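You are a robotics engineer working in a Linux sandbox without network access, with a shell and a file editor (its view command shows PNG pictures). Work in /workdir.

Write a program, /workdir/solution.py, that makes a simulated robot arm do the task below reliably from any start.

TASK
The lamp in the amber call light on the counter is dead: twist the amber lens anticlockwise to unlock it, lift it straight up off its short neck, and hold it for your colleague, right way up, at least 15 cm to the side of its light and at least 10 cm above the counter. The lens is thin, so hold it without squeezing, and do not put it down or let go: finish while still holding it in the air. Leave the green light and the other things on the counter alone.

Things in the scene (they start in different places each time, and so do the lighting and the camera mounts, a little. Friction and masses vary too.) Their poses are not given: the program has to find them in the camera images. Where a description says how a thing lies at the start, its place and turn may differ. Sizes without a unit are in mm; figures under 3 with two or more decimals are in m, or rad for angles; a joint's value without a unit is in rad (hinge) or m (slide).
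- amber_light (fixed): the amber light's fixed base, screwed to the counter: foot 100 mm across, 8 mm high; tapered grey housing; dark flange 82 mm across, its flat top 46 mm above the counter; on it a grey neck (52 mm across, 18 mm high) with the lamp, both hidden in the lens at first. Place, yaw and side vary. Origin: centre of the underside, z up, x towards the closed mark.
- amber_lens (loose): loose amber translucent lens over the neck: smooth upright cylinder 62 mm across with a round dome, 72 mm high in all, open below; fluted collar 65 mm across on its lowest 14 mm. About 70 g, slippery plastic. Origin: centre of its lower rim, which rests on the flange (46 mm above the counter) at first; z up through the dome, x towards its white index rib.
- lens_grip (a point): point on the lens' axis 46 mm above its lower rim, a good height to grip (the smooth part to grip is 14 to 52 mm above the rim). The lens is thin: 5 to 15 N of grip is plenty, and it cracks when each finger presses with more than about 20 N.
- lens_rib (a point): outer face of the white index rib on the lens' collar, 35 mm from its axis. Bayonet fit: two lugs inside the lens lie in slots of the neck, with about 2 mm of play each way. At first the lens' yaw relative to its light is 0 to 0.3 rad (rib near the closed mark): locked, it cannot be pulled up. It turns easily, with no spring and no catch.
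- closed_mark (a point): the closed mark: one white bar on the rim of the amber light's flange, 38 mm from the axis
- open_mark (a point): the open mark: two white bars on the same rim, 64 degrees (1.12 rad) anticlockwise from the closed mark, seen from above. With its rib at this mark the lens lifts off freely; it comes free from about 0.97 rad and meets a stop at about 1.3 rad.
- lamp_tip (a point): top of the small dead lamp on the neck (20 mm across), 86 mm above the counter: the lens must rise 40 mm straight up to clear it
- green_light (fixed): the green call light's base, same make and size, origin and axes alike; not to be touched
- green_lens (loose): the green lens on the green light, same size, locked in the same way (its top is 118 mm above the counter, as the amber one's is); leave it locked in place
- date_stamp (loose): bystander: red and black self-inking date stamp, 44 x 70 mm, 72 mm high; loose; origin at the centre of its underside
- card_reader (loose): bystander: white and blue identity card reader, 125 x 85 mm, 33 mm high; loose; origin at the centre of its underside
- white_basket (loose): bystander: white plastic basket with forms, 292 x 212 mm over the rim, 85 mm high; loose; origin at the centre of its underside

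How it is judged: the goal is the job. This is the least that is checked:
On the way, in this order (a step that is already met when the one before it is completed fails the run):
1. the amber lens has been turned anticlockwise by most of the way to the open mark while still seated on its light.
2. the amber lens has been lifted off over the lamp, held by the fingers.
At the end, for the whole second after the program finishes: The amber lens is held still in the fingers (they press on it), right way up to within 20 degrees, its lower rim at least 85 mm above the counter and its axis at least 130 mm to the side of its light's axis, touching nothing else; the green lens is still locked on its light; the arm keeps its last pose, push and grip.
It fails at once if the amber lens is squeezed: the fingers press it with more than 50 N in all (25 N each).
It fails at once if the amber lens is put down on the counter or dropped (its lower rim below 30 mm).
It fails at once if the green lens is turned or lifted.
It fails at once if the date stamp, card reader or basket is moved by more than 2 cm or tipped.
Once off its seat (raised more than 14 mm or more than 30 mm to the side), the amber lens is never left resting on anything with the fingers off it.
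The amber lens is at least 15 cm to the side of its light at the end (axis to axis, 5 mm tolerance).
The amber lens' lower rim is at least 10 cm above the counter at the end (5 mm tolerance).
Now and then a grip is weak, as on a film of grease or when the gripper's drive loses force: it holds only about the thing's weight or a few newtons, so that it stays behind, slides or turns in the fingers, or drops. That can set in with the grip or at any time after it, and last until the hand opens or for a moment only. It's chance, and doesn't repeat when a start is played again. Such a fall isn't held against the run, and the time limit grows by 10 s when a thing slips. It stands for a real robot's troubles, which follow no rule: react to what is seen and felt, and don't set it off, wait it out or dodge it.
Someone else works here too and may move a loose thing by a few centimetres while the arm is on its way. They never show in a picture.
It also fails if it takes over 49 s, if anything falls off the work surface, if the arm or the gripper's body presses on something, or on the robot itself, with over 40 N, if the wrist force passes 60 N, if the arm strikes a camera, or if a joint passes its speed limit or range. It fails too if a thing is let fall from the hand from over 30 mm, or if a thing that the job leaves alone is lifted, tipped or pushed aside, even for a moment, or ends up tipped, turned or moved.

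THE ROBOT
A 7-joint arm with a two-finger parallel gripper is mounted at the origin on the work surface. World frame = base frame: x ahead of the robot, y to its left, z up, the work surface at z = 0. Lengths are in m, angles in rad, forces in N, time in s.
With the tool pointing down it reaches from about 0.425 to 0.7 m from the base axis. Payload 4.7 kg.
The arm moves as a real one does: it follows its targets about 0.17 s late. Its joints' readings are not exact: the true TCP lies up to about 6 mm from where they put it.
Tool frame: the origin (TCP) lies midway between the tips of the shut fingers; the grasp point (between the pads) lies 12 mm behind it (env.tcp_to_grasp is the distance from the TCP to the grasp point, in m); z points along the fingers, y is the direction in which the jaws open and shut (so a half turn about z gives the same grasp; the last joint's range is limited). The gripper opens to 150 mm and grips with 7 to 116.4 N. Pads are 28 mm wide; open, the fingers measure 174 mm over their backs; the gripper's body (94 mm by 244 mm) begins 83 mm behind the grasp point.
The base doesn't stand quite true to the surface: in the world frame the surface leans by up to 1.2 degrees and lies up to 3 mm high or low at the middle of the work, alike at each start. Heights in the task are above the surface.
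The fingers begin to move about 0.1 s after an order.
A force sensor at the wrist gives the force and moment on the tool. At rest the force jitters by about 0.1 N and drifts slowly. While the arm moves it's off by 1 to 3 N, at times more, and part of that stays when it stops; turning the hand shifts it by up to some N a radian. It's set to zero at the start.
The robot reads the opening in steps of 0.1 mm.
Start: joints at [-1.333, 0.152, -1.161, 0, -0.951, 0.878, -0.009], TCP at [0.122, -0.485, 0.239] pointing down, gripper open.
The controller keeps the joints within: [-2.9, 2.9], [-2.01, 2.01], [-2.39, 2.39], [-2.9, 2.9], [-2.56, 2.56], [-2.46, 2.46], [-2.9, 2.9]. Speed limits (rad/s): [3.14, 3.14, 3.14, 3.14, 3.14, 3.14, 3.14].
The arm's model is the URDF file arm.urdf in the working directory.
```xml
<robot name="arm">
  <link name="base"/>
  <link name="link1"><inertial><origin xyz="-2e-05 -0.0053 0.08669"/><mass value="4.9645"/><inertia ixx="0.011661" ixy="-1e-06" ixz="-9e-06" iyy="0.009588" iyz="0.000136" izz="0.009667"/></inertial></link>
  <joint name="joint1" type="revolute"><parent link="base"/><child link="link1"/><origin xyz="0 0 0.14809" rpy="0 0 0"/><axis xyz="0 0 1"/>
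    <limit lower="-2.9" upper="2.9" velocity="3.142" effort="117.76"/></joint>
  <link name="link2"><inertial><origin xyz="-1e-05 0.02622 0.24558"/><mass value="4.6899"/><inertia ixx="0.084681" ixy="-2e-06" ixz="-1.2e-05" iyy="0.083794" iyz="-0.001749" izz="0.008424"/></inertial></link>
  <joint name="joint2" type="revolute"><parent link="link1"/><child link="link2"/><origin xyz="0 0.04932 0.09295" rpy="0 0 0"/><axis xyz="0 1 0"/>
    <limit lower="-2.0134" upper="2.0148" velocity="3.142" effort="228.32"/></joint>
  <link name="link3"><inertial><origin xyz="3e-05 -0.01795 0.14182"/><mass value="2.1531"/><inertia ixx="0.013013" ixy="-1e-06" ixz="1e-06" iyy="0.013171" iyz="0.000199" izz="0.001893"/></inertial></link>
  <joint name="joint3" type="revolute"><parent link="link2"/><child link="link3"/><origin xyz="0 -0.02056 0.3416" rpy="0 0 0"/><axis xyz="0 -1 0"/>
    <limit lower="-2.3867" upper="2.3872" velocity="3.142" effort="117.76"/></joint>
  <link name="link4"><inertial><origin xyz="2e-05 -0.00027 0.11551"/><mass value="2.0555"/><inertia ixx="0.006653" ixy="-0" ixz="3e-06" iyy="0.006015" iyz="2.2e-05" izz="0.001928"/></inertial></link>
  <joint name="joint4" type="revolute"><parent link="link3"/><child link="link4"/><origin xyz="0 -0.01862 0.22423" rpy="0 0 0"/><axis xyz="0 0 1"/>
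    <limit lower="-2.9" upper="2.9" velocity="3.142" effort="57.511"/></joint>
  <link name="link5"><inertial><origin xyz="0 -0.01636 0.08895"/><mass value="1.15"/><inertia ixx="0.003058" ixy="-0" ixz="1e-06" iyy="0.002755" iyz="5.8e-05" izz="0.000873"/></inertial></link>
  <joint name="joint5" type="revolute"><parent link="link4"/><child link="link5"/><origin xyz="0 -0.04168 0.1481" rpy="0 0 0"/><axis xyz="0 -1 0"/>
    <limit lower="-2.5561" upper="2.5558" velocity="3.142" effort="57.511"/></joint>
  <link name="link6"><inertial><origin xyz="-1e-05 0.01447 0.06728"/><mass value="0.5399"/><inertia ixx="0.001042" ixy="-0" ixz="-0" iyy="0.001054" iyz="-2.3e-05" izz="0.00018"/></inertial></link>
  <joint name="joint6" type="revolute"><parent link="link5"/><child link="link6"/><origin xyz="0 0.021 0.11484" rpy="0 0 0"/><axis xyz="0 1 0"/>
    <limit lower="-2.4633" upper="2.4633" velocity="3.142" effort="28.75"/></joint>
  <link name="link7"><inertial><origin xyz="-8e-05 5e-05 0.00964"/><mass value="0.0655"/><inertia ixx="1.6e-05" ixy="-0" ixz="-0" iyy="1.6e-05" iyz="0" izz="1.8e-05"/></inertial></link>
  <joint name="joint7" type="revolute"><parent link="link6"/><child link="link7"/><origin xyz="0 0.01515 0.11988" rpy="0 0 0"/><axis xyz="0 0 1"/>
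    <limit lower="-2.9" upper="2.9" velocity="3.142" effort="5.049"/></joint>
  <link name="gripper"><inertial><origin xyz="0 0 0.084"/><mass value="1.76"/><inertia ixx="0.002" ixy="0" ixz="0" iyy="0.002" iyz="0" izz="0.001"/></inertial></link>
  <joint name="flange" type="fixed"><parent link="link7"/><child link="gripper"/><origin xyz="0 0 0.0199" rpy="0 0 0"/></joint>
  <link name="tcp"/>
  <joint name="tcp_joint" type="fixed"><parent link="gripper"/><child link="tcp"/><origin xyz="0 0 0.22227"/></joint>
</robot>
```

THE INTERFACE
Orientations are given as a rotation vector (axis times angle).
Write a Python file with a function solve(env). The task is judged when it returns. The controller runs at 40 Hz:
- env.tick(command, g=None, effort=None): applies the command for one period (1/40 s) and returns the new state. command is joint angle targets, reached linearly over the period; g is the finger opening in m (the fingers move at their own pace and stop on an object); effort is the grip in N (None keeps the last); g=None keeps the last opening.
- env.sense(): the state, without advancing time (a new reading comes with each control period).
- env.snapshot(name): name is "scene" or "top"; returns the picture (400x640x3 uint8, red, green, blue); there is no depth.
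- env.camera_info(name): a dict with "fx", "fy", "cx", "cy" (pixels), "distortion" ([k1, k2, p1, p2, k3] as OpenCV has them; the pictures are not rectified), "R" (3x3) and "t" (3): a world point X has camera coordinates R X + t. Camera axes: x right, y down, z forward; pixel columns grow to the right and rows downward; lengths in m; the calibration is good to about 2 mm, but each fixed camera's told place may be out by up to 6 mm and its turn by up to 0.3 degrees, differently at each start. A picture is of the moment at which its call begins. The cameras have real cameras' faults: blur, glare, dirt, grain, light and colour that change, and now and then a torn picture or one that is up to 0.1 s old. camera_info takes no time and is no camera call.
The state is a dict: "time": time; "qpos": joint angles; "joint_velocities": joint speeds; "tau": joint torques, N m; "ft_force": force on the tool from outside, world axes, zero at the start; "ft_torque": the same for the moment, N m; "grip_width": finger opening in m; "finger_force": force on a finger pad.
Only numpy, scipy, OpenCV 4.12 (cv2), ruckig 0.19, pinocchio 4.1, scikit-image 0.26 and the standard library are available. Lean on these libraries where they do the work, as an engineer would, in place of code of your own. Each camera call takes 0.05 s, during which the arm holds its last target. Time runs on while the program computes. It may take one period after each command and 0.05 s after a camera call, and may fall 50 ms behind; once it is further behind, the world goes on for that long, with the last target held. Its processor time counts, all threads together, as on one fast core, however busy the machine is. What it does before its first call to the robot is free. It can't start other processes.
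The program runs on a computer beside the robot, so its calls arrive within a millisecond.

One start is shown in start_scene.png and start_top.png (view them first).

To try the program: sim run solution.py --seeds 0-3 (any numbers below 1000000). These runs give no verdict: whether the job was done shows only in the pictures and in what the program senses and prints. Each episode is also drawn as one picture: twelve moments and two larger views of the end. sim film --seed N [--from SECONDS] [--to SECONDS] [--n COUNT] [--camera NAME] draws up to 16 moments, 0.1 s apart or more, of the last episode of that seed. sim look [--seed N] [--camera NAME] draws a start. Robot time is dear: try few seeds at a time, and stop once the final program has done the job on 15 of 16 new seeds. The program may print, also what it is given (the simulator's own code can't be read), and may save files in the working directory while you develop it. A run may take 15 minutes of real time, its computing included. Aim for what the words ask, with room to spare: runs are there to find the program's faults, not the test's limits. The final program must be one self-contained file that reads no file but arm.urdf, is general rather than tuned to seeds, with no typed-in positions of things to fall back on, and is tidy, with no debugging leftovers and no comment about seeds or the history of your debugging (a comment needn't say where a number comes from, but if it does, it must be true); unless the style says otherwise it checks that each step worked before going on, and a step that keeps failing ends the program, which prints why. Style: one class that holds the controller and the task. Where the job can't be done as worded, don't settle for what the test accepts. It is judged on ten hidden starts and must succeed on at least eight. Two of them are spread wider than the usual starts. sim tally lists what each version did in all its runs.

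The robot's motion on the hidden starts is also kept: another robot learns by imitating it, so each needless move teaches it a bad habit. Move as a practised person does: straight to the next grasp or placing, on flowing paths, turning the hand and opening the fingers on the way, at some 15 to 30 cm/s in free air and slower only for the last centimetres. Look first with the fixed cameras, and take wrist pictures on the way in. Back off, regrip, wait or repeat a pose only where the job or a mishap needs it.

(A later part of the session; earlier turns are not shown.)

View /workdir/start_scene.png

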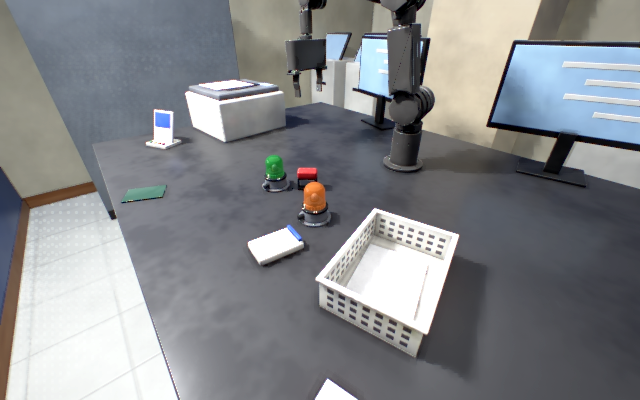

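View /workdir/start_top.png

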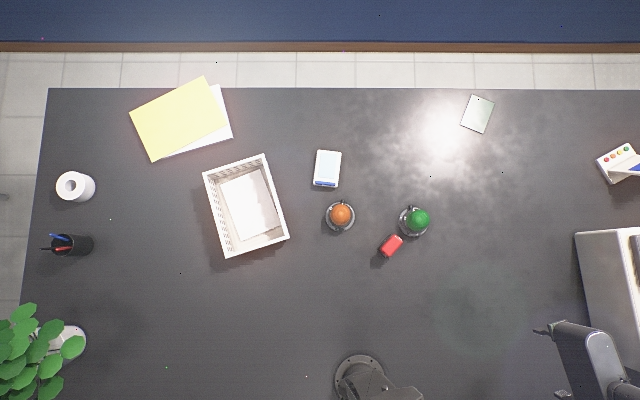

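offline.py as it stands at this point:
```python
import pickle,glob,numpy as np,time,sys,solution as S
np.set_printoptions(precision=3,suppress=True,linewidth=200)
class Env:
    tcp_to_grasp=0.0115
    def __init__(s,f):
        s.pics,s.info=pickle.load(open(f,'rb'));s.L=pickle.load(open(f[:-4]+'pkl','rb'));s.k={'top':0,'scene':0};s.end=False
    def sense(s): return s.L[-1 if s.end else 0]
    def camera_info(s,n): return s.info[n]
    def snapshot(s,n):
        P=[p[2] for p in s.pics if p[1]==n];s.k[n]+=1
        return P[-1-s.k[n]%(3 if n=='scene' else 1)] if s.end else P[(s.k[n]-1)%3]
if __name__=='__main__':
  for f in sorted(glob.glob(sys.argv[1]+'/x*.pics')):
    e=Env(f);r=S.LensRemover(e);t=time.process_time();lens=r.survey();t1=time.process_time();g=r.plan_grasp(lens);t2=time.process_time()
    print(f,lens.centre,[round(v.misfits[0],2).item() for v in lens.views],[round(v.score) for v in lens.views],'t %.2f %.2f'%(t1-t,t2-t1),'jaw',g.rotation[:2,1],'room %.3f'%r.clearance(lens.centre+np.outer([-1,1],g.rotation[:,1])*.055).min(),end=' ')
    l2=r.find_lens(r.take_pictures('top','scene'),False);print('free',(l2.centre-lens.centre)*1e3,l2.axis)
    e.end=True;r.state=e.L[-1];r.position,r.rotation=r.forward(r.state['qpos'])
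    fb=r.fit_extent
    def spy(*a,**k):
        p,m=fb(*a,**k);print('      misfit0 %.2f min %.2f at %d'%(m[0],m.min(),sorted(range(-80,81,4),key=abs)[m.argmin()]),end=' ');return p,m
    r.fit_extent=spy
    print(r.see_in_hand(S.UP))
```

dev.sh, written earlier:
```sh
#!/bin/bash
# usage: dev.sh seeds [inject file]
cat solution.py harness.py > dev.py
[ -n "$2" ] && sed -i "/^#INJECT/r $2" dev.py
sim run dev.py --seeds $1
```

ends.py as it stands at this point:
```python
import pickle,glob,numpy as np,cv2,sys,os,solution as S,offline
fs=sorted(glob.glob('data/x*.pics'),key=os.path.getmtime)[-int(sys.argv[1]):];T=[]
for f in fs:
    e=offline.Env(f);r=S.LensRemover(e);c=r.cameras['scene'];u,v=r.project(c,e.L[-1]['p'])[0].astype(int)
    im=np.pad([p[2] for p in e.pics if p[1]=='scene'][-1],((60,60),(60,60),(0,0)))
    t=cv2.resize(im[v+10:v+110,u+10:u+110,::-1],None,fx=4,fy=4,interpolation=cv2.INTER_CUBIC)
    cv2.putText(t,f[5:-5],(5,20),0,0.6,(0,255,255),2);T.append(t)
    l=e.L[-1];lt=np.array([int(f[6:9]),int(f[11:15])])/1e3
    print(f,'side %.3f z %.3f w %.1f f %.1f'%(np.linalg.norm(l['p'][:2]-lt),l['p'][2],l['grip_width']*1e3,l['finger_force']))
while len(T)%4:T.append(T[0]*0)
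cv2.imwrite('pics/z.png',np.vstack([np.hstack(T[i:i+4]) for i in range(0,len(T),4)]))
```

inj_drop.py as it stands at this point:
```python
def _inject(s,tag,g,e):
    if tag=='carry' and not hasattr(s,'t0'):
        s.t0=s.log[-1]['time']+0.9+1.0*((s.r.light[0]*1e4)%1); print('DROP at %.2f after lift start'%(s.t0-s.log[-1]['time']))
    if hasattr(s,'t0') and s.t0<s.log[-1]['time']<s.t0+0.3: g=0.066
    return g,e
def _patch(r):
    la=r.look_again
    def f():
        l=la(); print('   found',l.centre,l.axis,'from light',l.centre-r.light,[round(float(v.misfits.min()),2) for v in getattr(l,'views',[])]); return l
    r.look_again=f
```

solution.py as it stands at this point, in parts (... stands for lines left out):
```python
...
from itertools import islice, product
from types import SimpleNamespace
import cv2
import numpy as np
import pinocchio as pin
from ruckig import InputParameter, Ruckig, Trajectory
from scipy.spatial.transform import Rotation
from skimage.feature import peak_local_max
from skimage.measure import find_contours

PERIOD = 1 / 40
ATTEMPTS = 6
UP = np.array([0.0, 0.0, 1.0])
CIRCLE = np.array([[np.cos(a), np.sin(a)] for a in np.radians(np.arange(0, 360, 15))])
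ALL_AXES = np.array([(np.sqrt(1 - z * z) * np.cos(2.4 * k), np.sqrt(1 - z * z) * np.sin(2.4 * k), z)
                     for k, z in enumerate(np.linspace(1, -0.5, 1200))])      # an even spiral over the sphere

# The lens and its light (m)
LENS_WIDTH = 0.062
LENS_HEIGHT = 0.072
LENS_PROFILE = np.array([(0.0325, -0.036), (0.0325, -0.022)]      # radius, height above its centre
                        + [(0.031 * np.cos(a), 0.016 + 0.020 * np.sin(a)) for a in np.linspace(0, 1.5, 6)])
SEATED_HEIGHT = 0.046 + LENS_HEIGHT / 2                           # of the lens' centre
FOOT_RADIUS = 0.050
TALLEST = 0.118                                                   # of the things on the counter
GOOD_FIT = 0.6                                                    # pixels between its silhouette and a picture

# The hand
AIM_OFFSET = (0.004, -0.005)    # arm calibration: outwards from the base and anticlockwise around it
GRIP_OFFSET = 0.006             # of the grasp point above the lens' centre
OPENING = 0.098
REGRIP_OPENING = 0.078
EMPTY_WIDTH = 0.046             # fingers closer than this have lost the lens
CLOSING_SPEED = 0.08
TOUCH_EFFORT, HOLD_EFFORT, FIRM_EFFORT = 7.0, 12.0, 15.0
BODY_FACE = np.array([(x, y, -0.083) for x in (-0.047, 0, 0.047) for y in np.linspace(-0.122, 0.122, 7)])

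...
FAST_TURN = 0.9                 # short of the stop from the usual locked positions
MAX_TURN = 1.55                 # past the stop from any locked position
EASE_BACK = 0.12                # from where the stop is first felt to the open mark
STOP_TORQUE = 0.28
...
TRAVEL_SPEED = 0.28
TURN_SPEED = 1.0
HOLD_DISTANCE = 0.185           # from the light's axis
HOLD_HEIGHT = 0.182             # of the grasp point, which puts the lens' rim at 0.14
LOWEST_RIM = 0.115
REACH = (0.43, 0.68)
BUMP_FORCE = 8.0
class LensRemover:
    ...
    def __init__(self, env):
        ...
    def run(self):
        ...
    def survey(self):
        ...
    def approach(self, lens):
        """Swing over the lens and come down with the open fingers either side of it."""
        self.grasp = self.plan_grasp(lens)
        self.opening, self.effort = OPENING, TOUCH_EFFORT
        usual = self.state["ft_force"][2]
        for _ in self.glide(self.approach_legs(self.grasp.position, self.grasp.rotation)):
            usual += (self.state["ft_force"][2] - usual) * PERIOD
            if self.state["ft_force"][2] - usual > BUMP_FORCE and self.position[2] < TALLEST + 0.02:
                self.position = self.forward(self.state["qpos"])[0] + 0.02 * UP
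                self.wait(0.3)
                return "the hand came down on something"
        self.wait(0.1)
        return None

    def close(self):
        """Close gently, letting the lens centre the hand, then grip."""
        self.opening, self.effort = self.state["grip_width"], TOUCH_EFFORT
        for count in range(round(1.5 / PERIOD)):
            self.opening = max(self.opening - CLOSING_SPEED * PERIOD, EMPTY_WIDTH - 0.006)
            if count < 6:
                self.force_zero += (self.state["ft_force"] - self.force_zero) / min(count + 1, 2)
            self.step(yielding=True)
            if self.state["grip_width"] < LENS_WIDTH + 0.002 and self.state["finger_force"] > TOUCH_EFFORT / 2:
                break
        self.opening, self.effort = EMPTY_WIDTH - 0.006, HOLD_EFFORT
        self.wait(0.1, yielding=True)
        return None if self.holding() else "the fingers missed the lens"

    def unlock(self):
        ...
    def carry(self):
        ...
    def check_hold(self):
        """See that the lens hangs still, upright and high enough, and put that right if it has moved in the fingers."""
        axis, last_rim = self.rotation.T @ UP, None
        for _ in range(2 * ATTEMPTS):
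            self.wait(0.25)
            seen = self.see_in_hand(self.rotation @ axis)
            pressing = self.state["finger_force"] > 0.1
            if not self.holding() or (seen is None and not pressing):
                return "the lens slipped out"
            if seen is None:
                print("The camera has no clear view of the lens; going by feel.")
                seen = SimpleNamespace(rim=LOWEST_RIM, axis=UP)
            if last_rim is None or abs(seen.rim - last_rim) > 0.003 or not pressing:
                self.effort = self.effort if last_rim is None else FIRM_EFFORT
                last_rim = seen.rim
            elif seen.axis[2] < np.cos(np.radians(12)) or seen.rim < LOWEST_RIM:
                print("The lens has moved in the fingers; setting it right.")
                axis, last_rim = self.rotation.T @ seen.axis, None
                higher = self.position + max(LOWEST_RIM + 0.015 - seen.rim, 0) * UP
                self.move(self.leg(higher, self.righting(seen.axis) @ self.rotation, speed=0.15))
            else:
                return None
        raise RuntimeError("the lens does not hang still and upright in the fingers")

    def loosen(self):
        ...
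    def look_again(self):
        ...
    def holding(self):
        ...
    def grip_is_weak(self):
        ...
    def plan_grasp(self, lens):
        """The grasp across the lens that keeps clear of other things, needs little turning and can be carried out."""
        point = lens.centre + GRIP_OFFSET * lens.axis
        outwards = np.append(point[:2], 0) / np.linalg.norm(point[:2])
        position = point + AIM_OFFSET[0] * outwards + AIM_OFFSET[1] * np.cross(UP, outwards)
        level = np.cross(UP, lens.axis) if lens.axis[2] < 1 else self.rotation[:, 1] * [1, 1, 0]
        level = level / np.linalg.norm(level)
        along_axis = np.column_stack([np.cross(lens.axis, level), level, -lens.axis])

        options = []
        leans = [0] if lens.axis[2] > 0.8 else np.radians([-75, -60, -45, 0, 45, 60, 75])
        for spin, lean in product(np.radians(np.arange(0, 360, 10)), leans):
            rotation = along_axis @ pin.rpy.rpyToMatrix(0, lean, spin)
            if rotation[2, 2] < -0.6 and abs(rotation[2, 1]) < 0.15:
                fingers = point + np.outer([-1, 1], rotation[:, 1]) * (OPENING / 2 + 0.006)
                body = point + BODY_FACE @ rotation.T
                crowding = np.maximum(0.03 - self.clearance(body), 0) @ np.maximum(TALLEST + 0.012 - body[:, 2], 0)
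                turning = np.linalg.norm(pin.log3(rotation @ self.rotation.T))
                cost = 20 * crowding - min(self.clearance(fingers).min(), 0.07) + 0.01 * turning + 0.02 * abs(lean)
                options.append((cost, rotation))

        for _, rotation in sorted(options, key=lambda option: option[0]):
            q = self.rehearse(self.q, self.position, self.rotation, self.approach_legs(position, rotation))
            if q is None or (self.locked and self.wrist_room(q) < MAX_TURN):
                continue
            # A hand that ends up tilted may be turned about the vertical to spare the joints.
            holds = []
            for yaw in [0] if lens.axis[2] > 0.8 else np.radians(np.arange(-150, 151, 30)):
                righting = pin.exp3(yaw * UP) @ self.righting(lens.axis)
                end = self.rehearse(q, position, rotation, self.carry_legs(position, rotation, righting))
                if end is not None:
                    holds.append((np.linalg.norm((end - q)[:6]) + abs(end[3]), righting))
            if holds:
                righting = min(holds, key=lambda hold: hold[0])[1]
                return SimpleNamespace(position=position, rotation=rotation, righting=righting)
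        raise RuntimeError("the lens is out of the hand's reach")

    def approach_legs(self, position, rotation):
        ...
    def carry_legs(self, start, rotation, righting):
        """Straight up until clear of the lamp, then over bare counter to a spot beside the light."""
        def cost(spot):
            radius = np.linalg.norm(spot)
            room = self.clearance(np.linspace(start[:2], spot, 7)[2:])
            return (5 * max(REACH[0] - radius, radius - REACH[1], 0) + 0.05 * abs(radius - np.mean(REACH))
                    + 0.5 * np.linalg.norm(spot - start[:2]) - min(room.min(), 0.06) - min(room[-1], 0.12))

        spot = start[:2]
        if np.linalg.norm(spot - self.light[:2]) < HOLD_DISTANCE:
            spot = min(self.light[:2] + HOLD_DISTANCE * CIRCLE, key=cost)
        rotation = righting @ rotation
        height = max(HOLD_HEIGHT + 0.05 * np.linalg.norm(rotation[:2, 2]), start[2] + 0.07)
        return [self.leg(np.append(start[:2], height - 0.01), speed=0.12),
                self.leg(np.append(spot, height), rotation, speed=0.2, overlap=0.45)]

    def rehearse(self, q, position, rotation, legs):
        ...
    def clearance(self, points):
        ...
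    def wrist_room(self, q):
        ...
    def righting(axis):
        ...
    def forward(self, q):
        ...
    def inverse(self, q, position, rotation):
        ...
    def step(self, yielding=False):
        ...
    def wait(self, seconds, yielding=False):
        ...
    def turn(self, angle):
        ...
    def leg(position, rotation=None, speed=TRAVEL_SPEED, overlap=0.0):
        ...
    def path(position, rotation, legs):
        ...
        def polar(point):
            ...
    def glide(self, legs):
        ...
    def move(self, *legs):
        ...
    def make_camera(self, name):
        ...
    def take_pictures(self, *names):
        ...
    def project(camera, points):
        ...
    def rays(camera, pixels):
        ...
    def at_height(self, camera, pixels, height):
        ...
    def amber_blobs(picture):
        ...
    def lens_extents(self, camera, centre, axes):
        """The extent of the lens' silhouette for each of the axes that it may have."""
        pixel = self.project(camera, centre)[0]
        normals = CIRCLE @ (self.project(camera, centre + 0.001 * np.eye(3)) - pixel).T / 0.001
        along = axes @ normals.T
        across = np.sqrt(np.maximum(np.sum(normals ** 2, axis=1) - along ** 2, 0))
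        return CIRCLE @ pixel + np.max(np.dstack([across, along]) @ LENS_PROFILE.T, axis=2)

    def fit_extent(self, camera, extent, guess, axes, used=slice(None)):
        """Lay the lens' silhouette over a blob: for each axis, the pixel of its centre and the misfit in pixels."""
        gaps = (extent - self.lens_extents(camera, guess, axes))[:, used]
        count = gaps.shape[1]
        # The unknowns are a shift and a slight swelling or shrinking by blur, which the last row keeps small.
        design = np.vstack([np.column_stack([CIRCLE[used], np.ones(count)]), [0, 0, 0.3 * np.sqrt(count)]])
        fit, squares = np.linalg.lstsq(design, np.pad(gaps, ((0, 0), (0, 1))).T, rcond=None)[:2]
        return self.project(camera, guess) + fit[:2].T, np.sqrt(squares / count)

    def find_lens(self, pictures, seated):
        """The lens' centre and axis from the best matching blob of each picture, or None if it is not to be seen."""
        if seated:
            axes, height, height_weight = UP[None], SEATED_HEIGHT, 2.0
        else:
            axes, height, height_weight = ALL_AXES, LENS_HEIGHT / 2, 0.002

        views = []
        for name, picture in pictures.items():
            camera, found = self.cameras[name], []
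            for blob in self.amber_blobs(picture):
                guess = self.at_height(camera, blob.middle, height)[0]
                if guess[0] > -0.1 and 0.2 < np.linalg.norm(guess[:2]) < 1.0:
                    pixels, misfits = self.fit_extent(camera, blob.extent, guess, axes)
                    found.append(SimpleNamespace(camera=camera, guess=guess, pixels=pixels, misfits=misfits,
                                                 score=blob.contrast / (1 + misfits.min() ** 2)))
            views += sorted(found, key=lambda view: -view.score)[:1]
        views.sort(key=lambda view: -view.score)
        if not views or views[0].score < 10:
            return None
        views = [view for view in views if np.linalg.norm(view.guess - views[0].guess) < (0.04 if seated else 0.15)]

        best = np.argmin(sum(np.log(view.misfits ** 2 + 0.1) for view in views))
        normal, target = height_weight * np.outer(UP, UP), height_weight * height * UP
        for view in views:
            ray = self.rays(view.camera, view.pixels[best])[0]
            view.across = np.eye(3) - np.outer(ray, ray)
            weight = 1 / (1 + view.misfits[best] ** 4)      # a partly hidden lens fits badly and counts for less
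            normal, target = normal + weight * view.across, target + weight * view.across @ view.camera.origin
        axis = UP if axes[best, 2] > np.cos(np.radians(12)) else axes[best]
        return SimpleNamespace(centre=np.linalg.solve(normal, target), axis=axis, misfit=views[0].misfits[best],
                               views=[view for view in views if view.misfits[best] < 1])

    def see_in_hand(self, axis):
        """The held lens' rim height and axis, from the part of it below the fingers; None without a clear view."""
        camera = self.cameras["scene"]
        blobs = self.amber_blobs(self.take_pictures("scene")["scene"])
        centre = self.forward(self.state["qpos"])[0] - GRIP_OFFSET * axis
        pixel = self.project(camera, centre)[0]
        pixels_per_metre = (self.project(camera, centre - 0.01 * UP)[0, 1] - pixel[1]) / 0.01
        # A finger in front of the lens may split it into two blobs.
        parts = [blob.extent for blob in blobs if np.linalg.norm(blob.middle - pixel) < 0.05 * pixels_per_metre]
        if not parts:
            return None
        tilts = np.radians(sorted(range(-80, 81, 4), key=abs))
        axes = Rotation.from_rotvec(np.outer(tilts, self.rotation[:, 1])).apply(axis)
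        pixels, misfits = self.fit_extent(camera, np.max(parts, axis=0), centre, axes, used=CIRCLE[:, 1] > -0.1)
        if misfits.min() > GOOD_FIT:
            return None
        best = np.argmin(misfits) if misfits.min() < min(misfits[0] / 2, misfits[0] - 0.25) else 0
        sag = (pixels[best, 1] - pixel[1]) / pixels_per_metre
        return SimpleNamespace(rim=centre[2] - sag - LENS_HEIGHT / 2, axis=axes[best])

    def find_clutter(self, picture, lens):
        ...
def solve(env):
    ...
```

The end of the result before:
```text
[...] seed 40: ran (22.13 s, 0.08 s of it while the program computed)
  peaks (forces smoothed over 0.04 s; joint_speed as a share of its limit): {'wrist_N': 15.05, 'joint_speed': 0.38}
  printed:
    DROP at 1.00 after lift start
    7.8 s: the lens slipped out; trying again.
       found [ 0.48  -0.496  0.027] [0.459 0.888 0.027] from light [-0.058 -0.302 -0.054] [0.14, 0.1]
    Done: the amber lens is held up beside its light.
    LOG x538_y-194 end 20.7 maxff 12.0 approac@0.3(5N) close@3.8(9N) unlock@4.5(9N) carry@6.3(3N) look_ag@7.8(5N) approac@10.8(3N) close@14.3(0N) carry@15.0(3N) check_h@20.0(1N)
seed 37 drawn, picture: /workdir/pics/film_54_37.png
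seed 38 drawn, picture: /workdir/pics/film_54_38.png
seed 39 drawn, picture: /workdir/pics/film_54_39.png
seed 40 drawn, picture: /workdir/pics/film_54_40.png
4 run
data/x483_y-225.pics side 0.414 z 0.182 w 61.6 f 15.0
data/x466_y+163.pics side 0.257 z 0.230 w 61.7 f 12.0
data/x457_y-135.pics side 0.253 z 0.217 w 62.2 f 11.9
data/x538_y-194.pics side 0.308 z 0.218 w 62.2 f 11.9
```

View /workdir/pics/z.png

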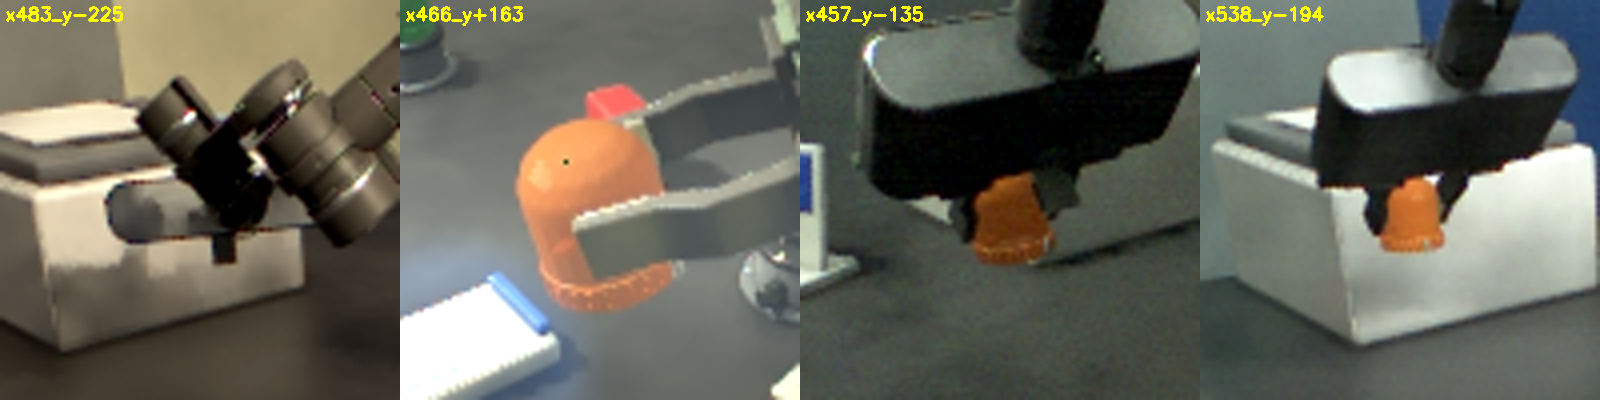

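```bash
cd /workdir; cat > dbg.py <<'E'
import offline,solution as S,numpy as np,cv2,sys
T=[]
for f in ('data/x483_y-225.pics','data/x466_y+163.pics'):
    e=offline.Env(f);r=S.LensRemover(e);r.survey()
    t0=[l['time'] for l in e.L if l['tag']=='check_h'][0]
    P=[p for p in e.pics if p[1]=='scene' and p[0]>t0][:3];l=min(e.L,key=lambda l:abs(l['time']-P[0][0]))
    it=iter(P);e.snapshot=lambda n:next(it)[2];e.sense=lambda:l;r.position,r.rotation=r.forward(l['qpos'])
    fb=r.fit_extent
    def spy(*a,**k):
        p,m=fb(*a,**k);o=np.argsort(sorted(range(-80,81,4),key=abs));print(m[o].round(2));return p,m
    r.fit_extent=spy;print(r.see_in_hand(S.UP))
    c=r.cameras['scene'];u,v=r.project(c,r.position)[0].astype(int)
    t=cv2.resize(np.median([p[2] for p in P],0).astype(np.uint8)[v-40:v+40,u-40:u+40,::-1],None,fx=7,fy=7,interpolation=cv2.INTER_CUBIC)
    a,b=(r.project(c,r.position+np.outer([-.04,.04],S.UP))-(u-40,v-40))*7;cv2.line(t,tuple(a.astype(int)),tuple(b.astype(int)),(255,0,0),1);T.append(t)
    im=[p[2] for p in e.pics if p[1]=='top'][-2];u,v=r.project(r.cameras['top'],np.r_[r.position[:2],0.03])[0].astype(int)
    T.append(cv2.resize(np.pad(im,((40,40),(40,40),(0,0)))[v:v+80,u:u+80,::-1],None,fx=7,fy=7,interpolation=cv2.INTER_CUBIC))
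cv2.imwrite('pics/z.png',np.vstack([np.hstack(T[:2]),np.hstack(T[2:])]))
E
python3 dbg.py
```

View /workdir/pics/z.png

View /workdir/pics/film_54_37.png

```text
[0.09 0.08 0.08 0.09 0.11 0.14 0.17 0.22 0.27 0.32 0.39 0.46 0.53 0.61 0.7  0.78 0.84 0.85 0.8  0.73 0.66 0.58 0.52 0.46 0.41 0.37 0.34 0.32 0.29 0.26 0.24 0.23 0.21 0.21 0.21 0.22 0.23 0.25 0.25
 0.22 0.19]
namespace(rim=np.float64(0.13491766426072835), axis=array([-0.347, -0.906,  0.242]))
[1.98 2.08 2.23 2.26 2.2  2.19 2.25 2.24 2.1  2.01 1.97 1.85 1.64 1.49 1.38 1.2  1.09 1.12 1.14 1.24 1.43 1.45 1.39 1.46 1.61 1.73 1.85 2.04 2.19 2.17 2.22 2.34 2.32 2.25 2.25 2.3  2.26 2.2  2.22
 2.36 2.45]
None
```

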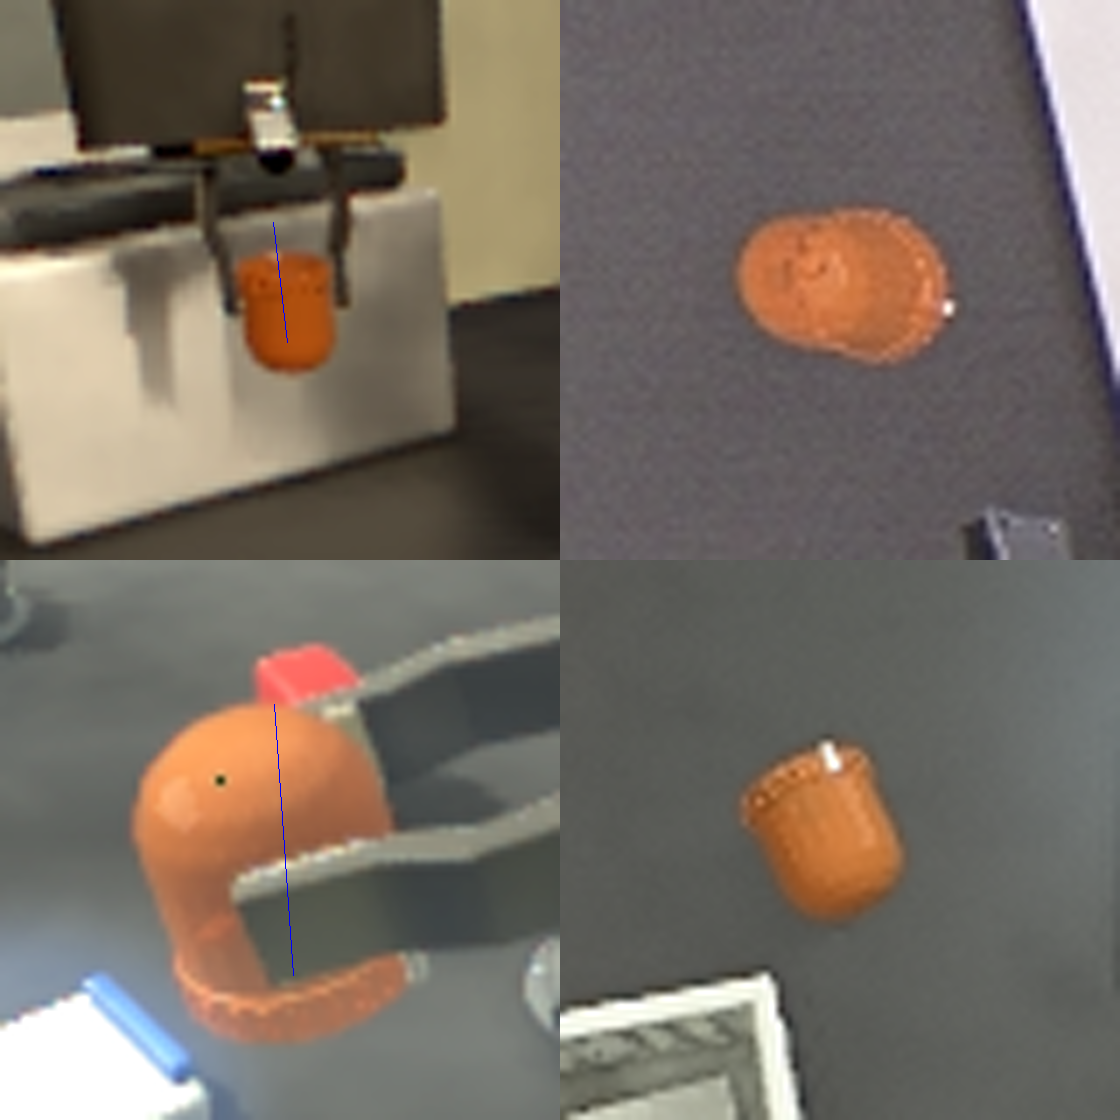

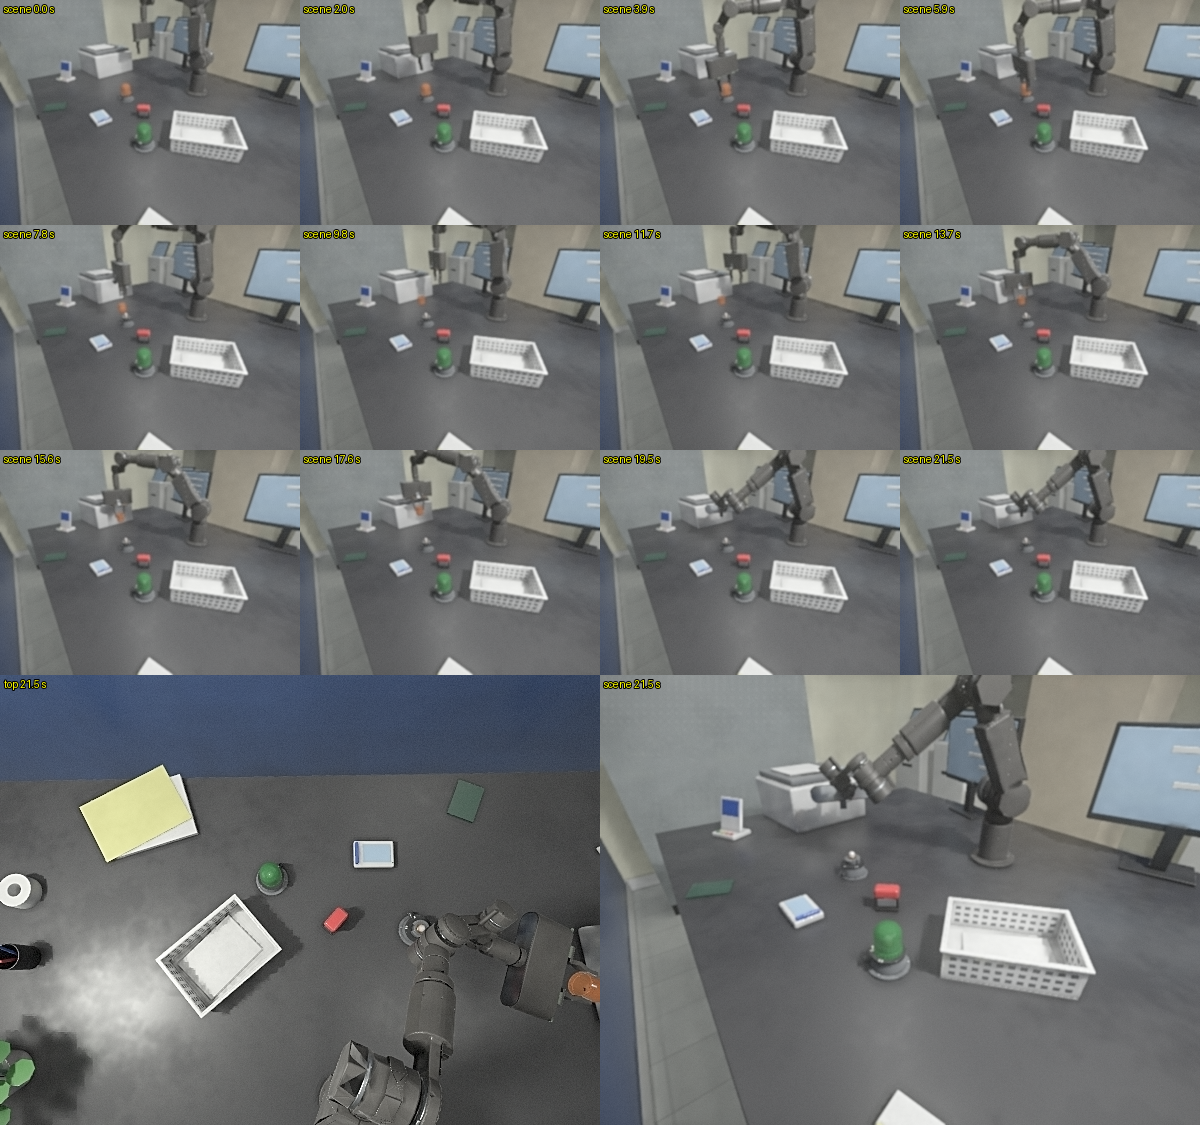

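```bash
cd /workdir; python3 - <<'E'
s=open('solution.py').read()
def rep(a,b,new):
    global s
    i=s.index(a); j=s.index(b,i); s=s[:i]+new+s[j:]
s=s.replace("np.linspace(1, -0.5, 1200))])  ","np.linspace(0.999, -0.999, 1600))])")
rep('        along = axes @ normals.T','    def fit_extent','''        receding = camera.rotation[2] / (camera.rotation[2] @ (centre - camera.origin))
        along, along_depth = axes @ normals.T, (axes @ receding)[:, None]
        across = np.sqrt(np.maximum(np.sum(normals ** 2, axis=1) - along ** 2, 1e-6))
        across_depth = (normals @ receding - along * along_depth) / across
        reach = np.dstack([across, along]) @ LENS_PROFILE.T
        depth = 1 + np.dstack(np.broadcast_arrays(across_depth, along_depth)) @ LENS_PROFILE.T
        return CIRCLE @ pixel + np.max(reach / depth, axis=2)

''')
rep('        axis = UP if axes[best, 2]','    def see_in_hand','''        centre, axis = np.linalg.solve(normal, target), axes[best]
        if axis[2] > np.cos(SLIGHT_TILT):
            axis = UP
        elif abs(axis[2]) < np.sin(SLIGHT_TILT) and centre[2] < LENS_WIDTH / 2 + 0.012:       # lying on the counter
            axis = np.append(axis[:2], 0) / np.linalg.norm(axis[:2])
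        return SimpleNamespace(centre=centre, axis=axis, misfit=views[0].misfits[best],
                               views=[view for view in views if view.misfits[best] < 1])

''')
s=s.replace("seen.axis[2] < np.cos(np.radians(12))","seen.axis[2] < np.cos(SLIGHT_TILT)")
s=s.replace("\n\n# The hand\n","\nSLIGHT_TILT = np.radians(12)\n\n# The hand\n")
s=s.replace("np.radians([-75, -60, -45, 0, 45, 60, 75])","np.radians([-135, -125, -75, -60, -45, 0, 45, 60, 75, 125, 135])").replace("rotation[2, 2] < -0.6 and","rotation[2, 2] < -0.55 and")
s=s.replace("        height = max(HOLD_HEIGHT + 0.05 * np.linalg.norm(rotation[:2, 2]), start[2] + 0.07)\n","        # A tilted hand is held higher, to keep its body and the wrist clear of things.\n        height = max(HOLD_HEIGHT + 0.05 * np.linalg.norm(rotation[:2, 2]), 0.3 + 0.35 * rotation[2, 2], start[2] + 0.07)\n")
s=s.replace("sorted(range(-80, 81, 4), key=abs)","sorted(range(-60, 61, 4), key=abs)")
rep('                self.move(self.leg(higher','            else:\n                return None','''                leg = self.leg(higher, self.righting(seen.axis) @ self.rotation, speed=0.15)
                if self.rehearse(self.q, self.position, self.rotation, [leg]) is None:
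                    raise RuntimeError("the arm cannot turn the lens upright")
                self.move(leg)
''')
open('solution.py','w').write(s)
E
awk 'length>120{print FILENAME": "FNR": "length}' solution.py; sed -i 's/range(-80,81,4)/range(-60,61,4)/' offline.py inj_tilt.py dbg.py; python3 offline.py old | cut -c1-190 | sed 's/jaw.*free/free/; s/namespace(rim=np.float64//'
python3 - <<'E'
import offline,solution as S,numpy as np,time,glob
from types import SimpleNamespace as N
for f in sorted(glob.glob('data/x*.pics')+glob.glob('drop/x*.pics')):
    e=offline.Env(f);r=S.LensRemover(e);r.survey()
    tops=[i for i,p in enumerate(e.pics[:-1]) if p[1]=='top']
    if len(tops)<4: continue
    it=iter(e.pics[tops[-3]:]);e.snapshot=lambda n:next(it)[2];t=time.process_time()
    l=r.find_lens(r.take_pictures('top','scene'),False);print(f,l.centre,l.axis,[v.misfits.min().round(2).item() for v in l.views],'%.2f'%(time.process_time()-t))
e=offline.Env('old/x556_y+062.pics');r=S.LensRemover(e);r.clutter=np.zeros((0,2))
r.locked=False;r.light=np.array([.55,0.3,.082])
for rad in (0.3,0.38,0.5,0.62,0.72,0.8):
    o=[];t=time.process_time()
    for ax in [np.array([np.cos(a),np.sin(a),0]) for a in np.radians(np.arange(0,360,45))]+[S.ALL_AXES[-1],S.ALL_AXES[-5],S.ALL_AXES[-20]]:
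        try:
            g=r.plan_grasp(N(centre=np.array([rad*.95,-rad*.31,0.031]),axis=ax)); o.append('%3d'%np.degrees(np.arccos(-(g.righting@g.rotation)[2,2])))
        except RuntimeError: o.append('  X')
    print(rad,*o,'%.2f s'%((time.process_time()-t)/11))
E
```

```text
old/x435_y-236.pics [ 0.434 -0.235  0.082] [0.26, 0.09] [74, 57] t 0.06 0.01 free [-0.022 -0.857 -1.15 ] [0. 0. 1.]
      misfit0 0.14 min 0.14 at 0 (0.13831440260931518), axis=array([0., 0., 1.]))
old/x441_y-159.pics [ 0.441 -0.159  0.081] [0.25, 0.16] [70, 56] t 0.15 0.06 free [-0.447  0.203 -0.828] [0. 0. 1.]
      misfit0 0.13 min 0.13 at 0 (0.1340635572097719), axis=array([0., 0., 1.]))
old/x470_y-297.pics [ 0.47  -0.296  0.082] [0.15, 0.18] [62, 59] t 0.16 0.05 free [ 0.348 -0.123 -0.665] [0. 0. 1.]
      misfit0 0.14 min 0.14 at 0 (0.1338700150392974), axis=array([0., 0., 1.]))
old/x487_y-131.pics [ 0.486 -0.13   0.082] [0.15] [62] t 0.15 0.06 free [ -0.346  -1.239 -14.113] [0. 0. 1.]
      misfit0 0.48 min 0.34 at -8 (0.1277374497063593), axis=array([0., 0., 1.]))
old/x493_y+093.pics [0.493 0.093 0.082] [0.33, 0.19] [56, 39] t 0.14 0.07 free [-0.397  0.399 -0.844] [0. 0. 1.]
      misfit0 0.29 min 0.29 at -4 (0.13928210094862079), axis=array([0., 0., 1.]))
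old/x496_y-094.pics [ 0.496 -0.093  0.081] [0.18, 0.18] [72, 53] t 0.16 0.05 free [ 0.392 -0.037 -0.678] [0. 0. 1.]
      misfit0 0.28 min 0.28 at 0 (0.1361226502695702), axis=array([0., 0., 1.]))
old/x521_y-230.pics [ 0.521 -0.23   0.083] [0.14, 0.12] [78, 51] t 0.17 0.06 free [ 0.011 -0.867 -1.148] [0. 0. 1.]
      misfit0 0.11 min 0.11 at 0 (0.1343057905473157), axis=array([0., 0., 1.]))
old/x523_y+187.pics [0.523 0.187 0.082] [0.2, 0.28] [58, 44] t 0.15 0.09 free [ 0.424  0.05  -0.747] [0. 0. 1.]
      misfit0 0.12 min 0.12 at 0 (0.13827084789468033), axis=array([0., 0., 1.]))
old/x531_y+290.pics [0.531 0.289 0.081] [0.12, 0.37] [64, 59] t 0.14 0.14 free [ 0.495  0.716 -0.784] [0. 0. 1.]
      misfit0 0.16 min 0.16 at 0 (0.14108634339089857), axis=array([0., 0., 1.]))
old/x536_y+181.pics [0.535 0.181 0.082] [0.18, 0.24] [62, 60] t 0.16 0.11 free [ 0.448  0.015 -0.775] [0. 0. 1.]
      misfit0 0.34 min 0.32 at 4 (0.13978787553053038), axis=array([0., 0., 1.]))
old/x541_y-193.pics [ 0.541 -0.192  0.081] [0.16, 0.24] [48, 40] t 0.15 0.09 free [ 0.024 -0.871 -1.225] [0. 0. 1.]
      misfit0 0.14 min 0.14 at 0 (0.1365511143635182), axis=array([0., 0., 1.]))
old/x551_y+168.pics [0.552 0.168 0.082] [0.17, 0.27] [70, 65] t 0.18 0.11 free [ 0.451  0.026 -0.762] [0. 0. 1.]
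      misfit0 0.22 min 0.18 at -56 (0.13774723401420483), axis=array([0., 0., 1.]))
old/x556_y+062.pics [0.556 0.062 0.081] [0.14, 0.26] [72, 67] t 0.18 0.08 free [ 0.429  0.006 -0.726] [0. 0. 1.]
      misfit0 0.26 min 0.25 at -4 (0.1382256402734995), axis=array([0., 0., 1.]))
old/x574_y-192.pics [ 0.574 -0.191  0.083] [0.16, 0.21] [61, 41] t 0.19 0.07 free [ 0.369 -0.098 -0.671] [0. 0. 1.]
      misfit0 0.23 min 0.20 at -4 (0.13958333040099133), axis=array([0., 0., 1.]))
old/x580_y-208.pics [ 0.58  -0.207  0.082] [0.18, 0.17] [59, 56] t 0.20 0.06 free [-0.305  0.147 -0.754] [0. 0. 1.]
      misfit0 0.12 min 0.12 at 0 (0.1372527201388589), axis=array([0., 0., 1.]))
old/x583_y+109.pics [0.583 0.108 0.084] [0.25, 0.42] [64, 44] t 0.16 0.11 free [-0.899 -0.286 -1.259] [0. 0. 1.]
      misfit0 0.16 min 0.13 at -4 (0.13228851434346564), axis=array([0., 0., 1.]))
old/x602_y+111.pics [0.602 0.112 0.083] [0.11, 0.2] [64, 56] t 0.19 0.10 free [ 0.404 -0.016 -0.756] [0. 0. 1.]
      misfit0 0.26 min 0.26 at 0 (0.14085516260086337), axis=array([0., 0., 1.]))
old/x603_y-154.pics [ 0.602 -0.154  0.081] [0.2, 0.06] [64, 60] t 0.16 0.08 free [ 0.401 -0.071 -0.722] [0. 0. 1.]
      misfit0 0.14 min 0.14 at 0 (0.12591598803150672), axis=array([0., 0., 1.]))
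old/x611_y+169.pics [0.61  0.169 0.084] [0.12, 0.73] [64, 24] t 0.19 0.09 free [-0.405  0.421 -0.785] [0. 0. 1.]
      misfit0 0.39 min 0.39 at 0 (0.13697084886832142), axis=array([0., 0., 1.]))
old/x615_y-143.pics [ 0.615 -0.142  0.083] [0.16, 0.11] [66, 62] t 0.18 0.09 free [ 0.398 -0.048 -0.678] [0. 0. 1.]
      misfit0 0.17 min 0.17 at 0 (0.13647597645885792), axis=array([0., 0., 1.]))
old/x620_y+196.pics [0.619 0.196 0.082] [0.18, 0.15] [69, 58] t 0.19 0.11 free [ 0.404  0.015 -0.831] [0. 0. 1.]
      misfit0 0.21 min 0.21 at 0 (0.12858190379136783), axis=array([0., 0., 1.]))
old/x656_y-199.pics [ 0.657 -0.199  0.083] [0.26, 0.26] [72, 50] t 0.19 0.09 free [ 0.396 -0.107 -0.732] [0. 0. 1.]
      misfit0 0.16 min 0.16 at 0 (0.13079604194202663), axis=array([0., 0., 1.]))
data/x457_y-135.pics [ 0.637 -0.313  0.032] [-0.587  0.809  0.   ] [0.21, 0.14] 0.19
data/x466_y+163.pics [0.699 0.274 0.041] [-0.884 -0.468  0.   ] [0.12, 0.75] 0.27
data/x483_y-225.pics [ 0.317 -0.592  0.033] [ 0.006 -0.044 -0.999] [0.13, 0.14] 0.28
data/x538_y-194.pics [ 0.48  -0.495  0.028] [0.459 0.888 0.   ] [0.11, 0.07] 0.21
drop/x505_y-061.pics [ 0.306 -0.222  0.026] [0.952 0.307 0.   ] [0.15, 0.15] 0.24
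drop/x513_y+233.pics [ 0.687 -0.093  0.031] [-0.089  0.996  0.   ] [0.17, 0.23] 0.24
drop/x523_y-111.pics [ 0.458 -0.236  0.04 ] [0. 0. 1.] [0.41, 0.16] 0.19
drop/x597_y+242.pics [0.382 0.087 0.033] [0. 0. 1.] [0.12, 0.18] 0.12
drop/x638_y-068.pics [ 0.581 -0.285  0.031] [0.179 0.984 0.   ] [0.14, 0.14] 0.30
0.3  45  45  45 125 124  45  45  45 135 124 125 0.18 s
0.38  45  45  45  74  74  45  45  45 135 124 125 0.14 s
0.5  45  45  45  59  59  45  45  45 135 124 125 0.21 s
0.62  74  45  45  45  45  45  45  74 134 124 125 0.19 s
0.72 124   X  45  45  45  45  74 125 134 124 125 0.25 s
0.8 124   X  45  45  45  45   X 125 134 124 125 0.32 s
```

```bash
cd /workdir; python3 - <<'E'
s=open('solution.py').read()
s=s.replace('''        height = max(HOLD_HEIGHT + 0.05 * np.linalg.norm(rotation[:2, 2]), 0.3 + 0.35 * rotation[2, 2], start[2] + 0.07)
''','''        pointing = rotation[:, 2]
        height = max(HOLD_HEIGHT + 0.05 * np.linalg.norm(pointing[:2]), 0.3 + 0.35 * pointing[2], start[2] + 0.07)
''')
open('solution.py','w').write(s)
E
mv data/x* drop/; sed -i "s/+0.9+1.0\*((s.r.light\[0\]\*1e4)%1)/+1.18/" inj_drop.py; ./dev.sh 36-38 inj_drop.py; python3 ends.py 3
```

View /workdir/pics/z.png

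```text
seed 36: ran (24.84 s, 0.24 s of it while the program computed)
  peaks (forces smoothed over 0.04 s; joint_speed as a share of its limit): {'wrist_N': 8.0, 'joint_speed': 0.61}
  printed:
    8.0 s: the fingers slid round without meeting the stop; trying again.
    DROP at 1.18 after lift start
    11.0 s: the lens slipped out; trying again.
       found [0.664 0.094 0.034] [-0.766  0.643  0.   ] from light [ 0.255 -0.167 -0.047] [0.23, 0.14]
    Done: the amber lens is held up beside its light.
    LOG x409_y+260 end 23.4 maxff 15.5 approac@0.4(5N) close@5.1(1N) unlock@5.8(2N) loosen@8.0(2N) close@8.3(2N) unlock@8.7(2N) carry@9.3(8N) look_ag@11.0(15N) approac@14.1(4N) close@17.0(1N) carry@17.7(3N) check_h@22.7(1N)
seed 37: ran (22.23 s, 0.13 s of it while the program computed)
  peaks (forces smoothed over 0.04 s; joint_speed as a share of its limit): {'wrist_N': 8.29, 'joint_speed': 0.35}
  printed:
    DROP at 1.18 after lift start
    7.9 s: the lens slipped out; trying again.
       found [ 0.325 -0.561  0.031] [0.258 0.966 0.   ] from light [-0.158 -0.337 -0.051] [0.12, 0.13]
    Done: the amber lens is held up beside its light.
    LOG x483_y-224 end 20.8 maxff 12.0 approac@0.3(6N) close@3.5(2N) unlock@4.2(5N) carry@6.2(4N) look_ag@8.0(4N) approac@10.9(4N) close@14.4(1N) carry@15.1(4N) check_h@20.1(1N)
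seed 38: ran (22.82 s, 0.14 s of it while the program computed)
  peaks (forces smoothed over 0.04 s; joint_speed as a share of its limit): {'wrist_N': 12.41, 'joint_speed': 0.32}
  printed:
    DROP at 1.18 after lift start
    8.8 s: the lens slipped out; trying again.
       found [0.683 0.268 0.041] [-0.907 -0.42   0.   ] from light [ 0.218  0.105 -0.041] [0.18, 0.47]
    Done: the amber lens is held up beside its light.
    LOG x465_y+163 end 21.4 maxff 12.0 approac@0.3(5N) close@4.7(2N) unlock@5.3(10N) carry@7.1(3N) look_ag@8.8(6N) approac@11.9(7N) close@15.3(1N) carry@16.0(4N) check_h@20.6(1N)
seed 36 drawn, picture: /workdir/pics/film_57_36.png
seed 37 drawn, picture: /workdir/pics/film_57_37.png
seed 38 drawn, picture: /workdir/pics/film_57_38.png
3 run
data/x483_y-224.pics side 0.373 z 0.218 w 61.7 f 12.0
data/x465_y+163.pics side 0.240 z 0.230 w 62.5 f 11.9
data/x409_y+260.pics side 0.305 z 0.217 w 61.8 f 12.0
```

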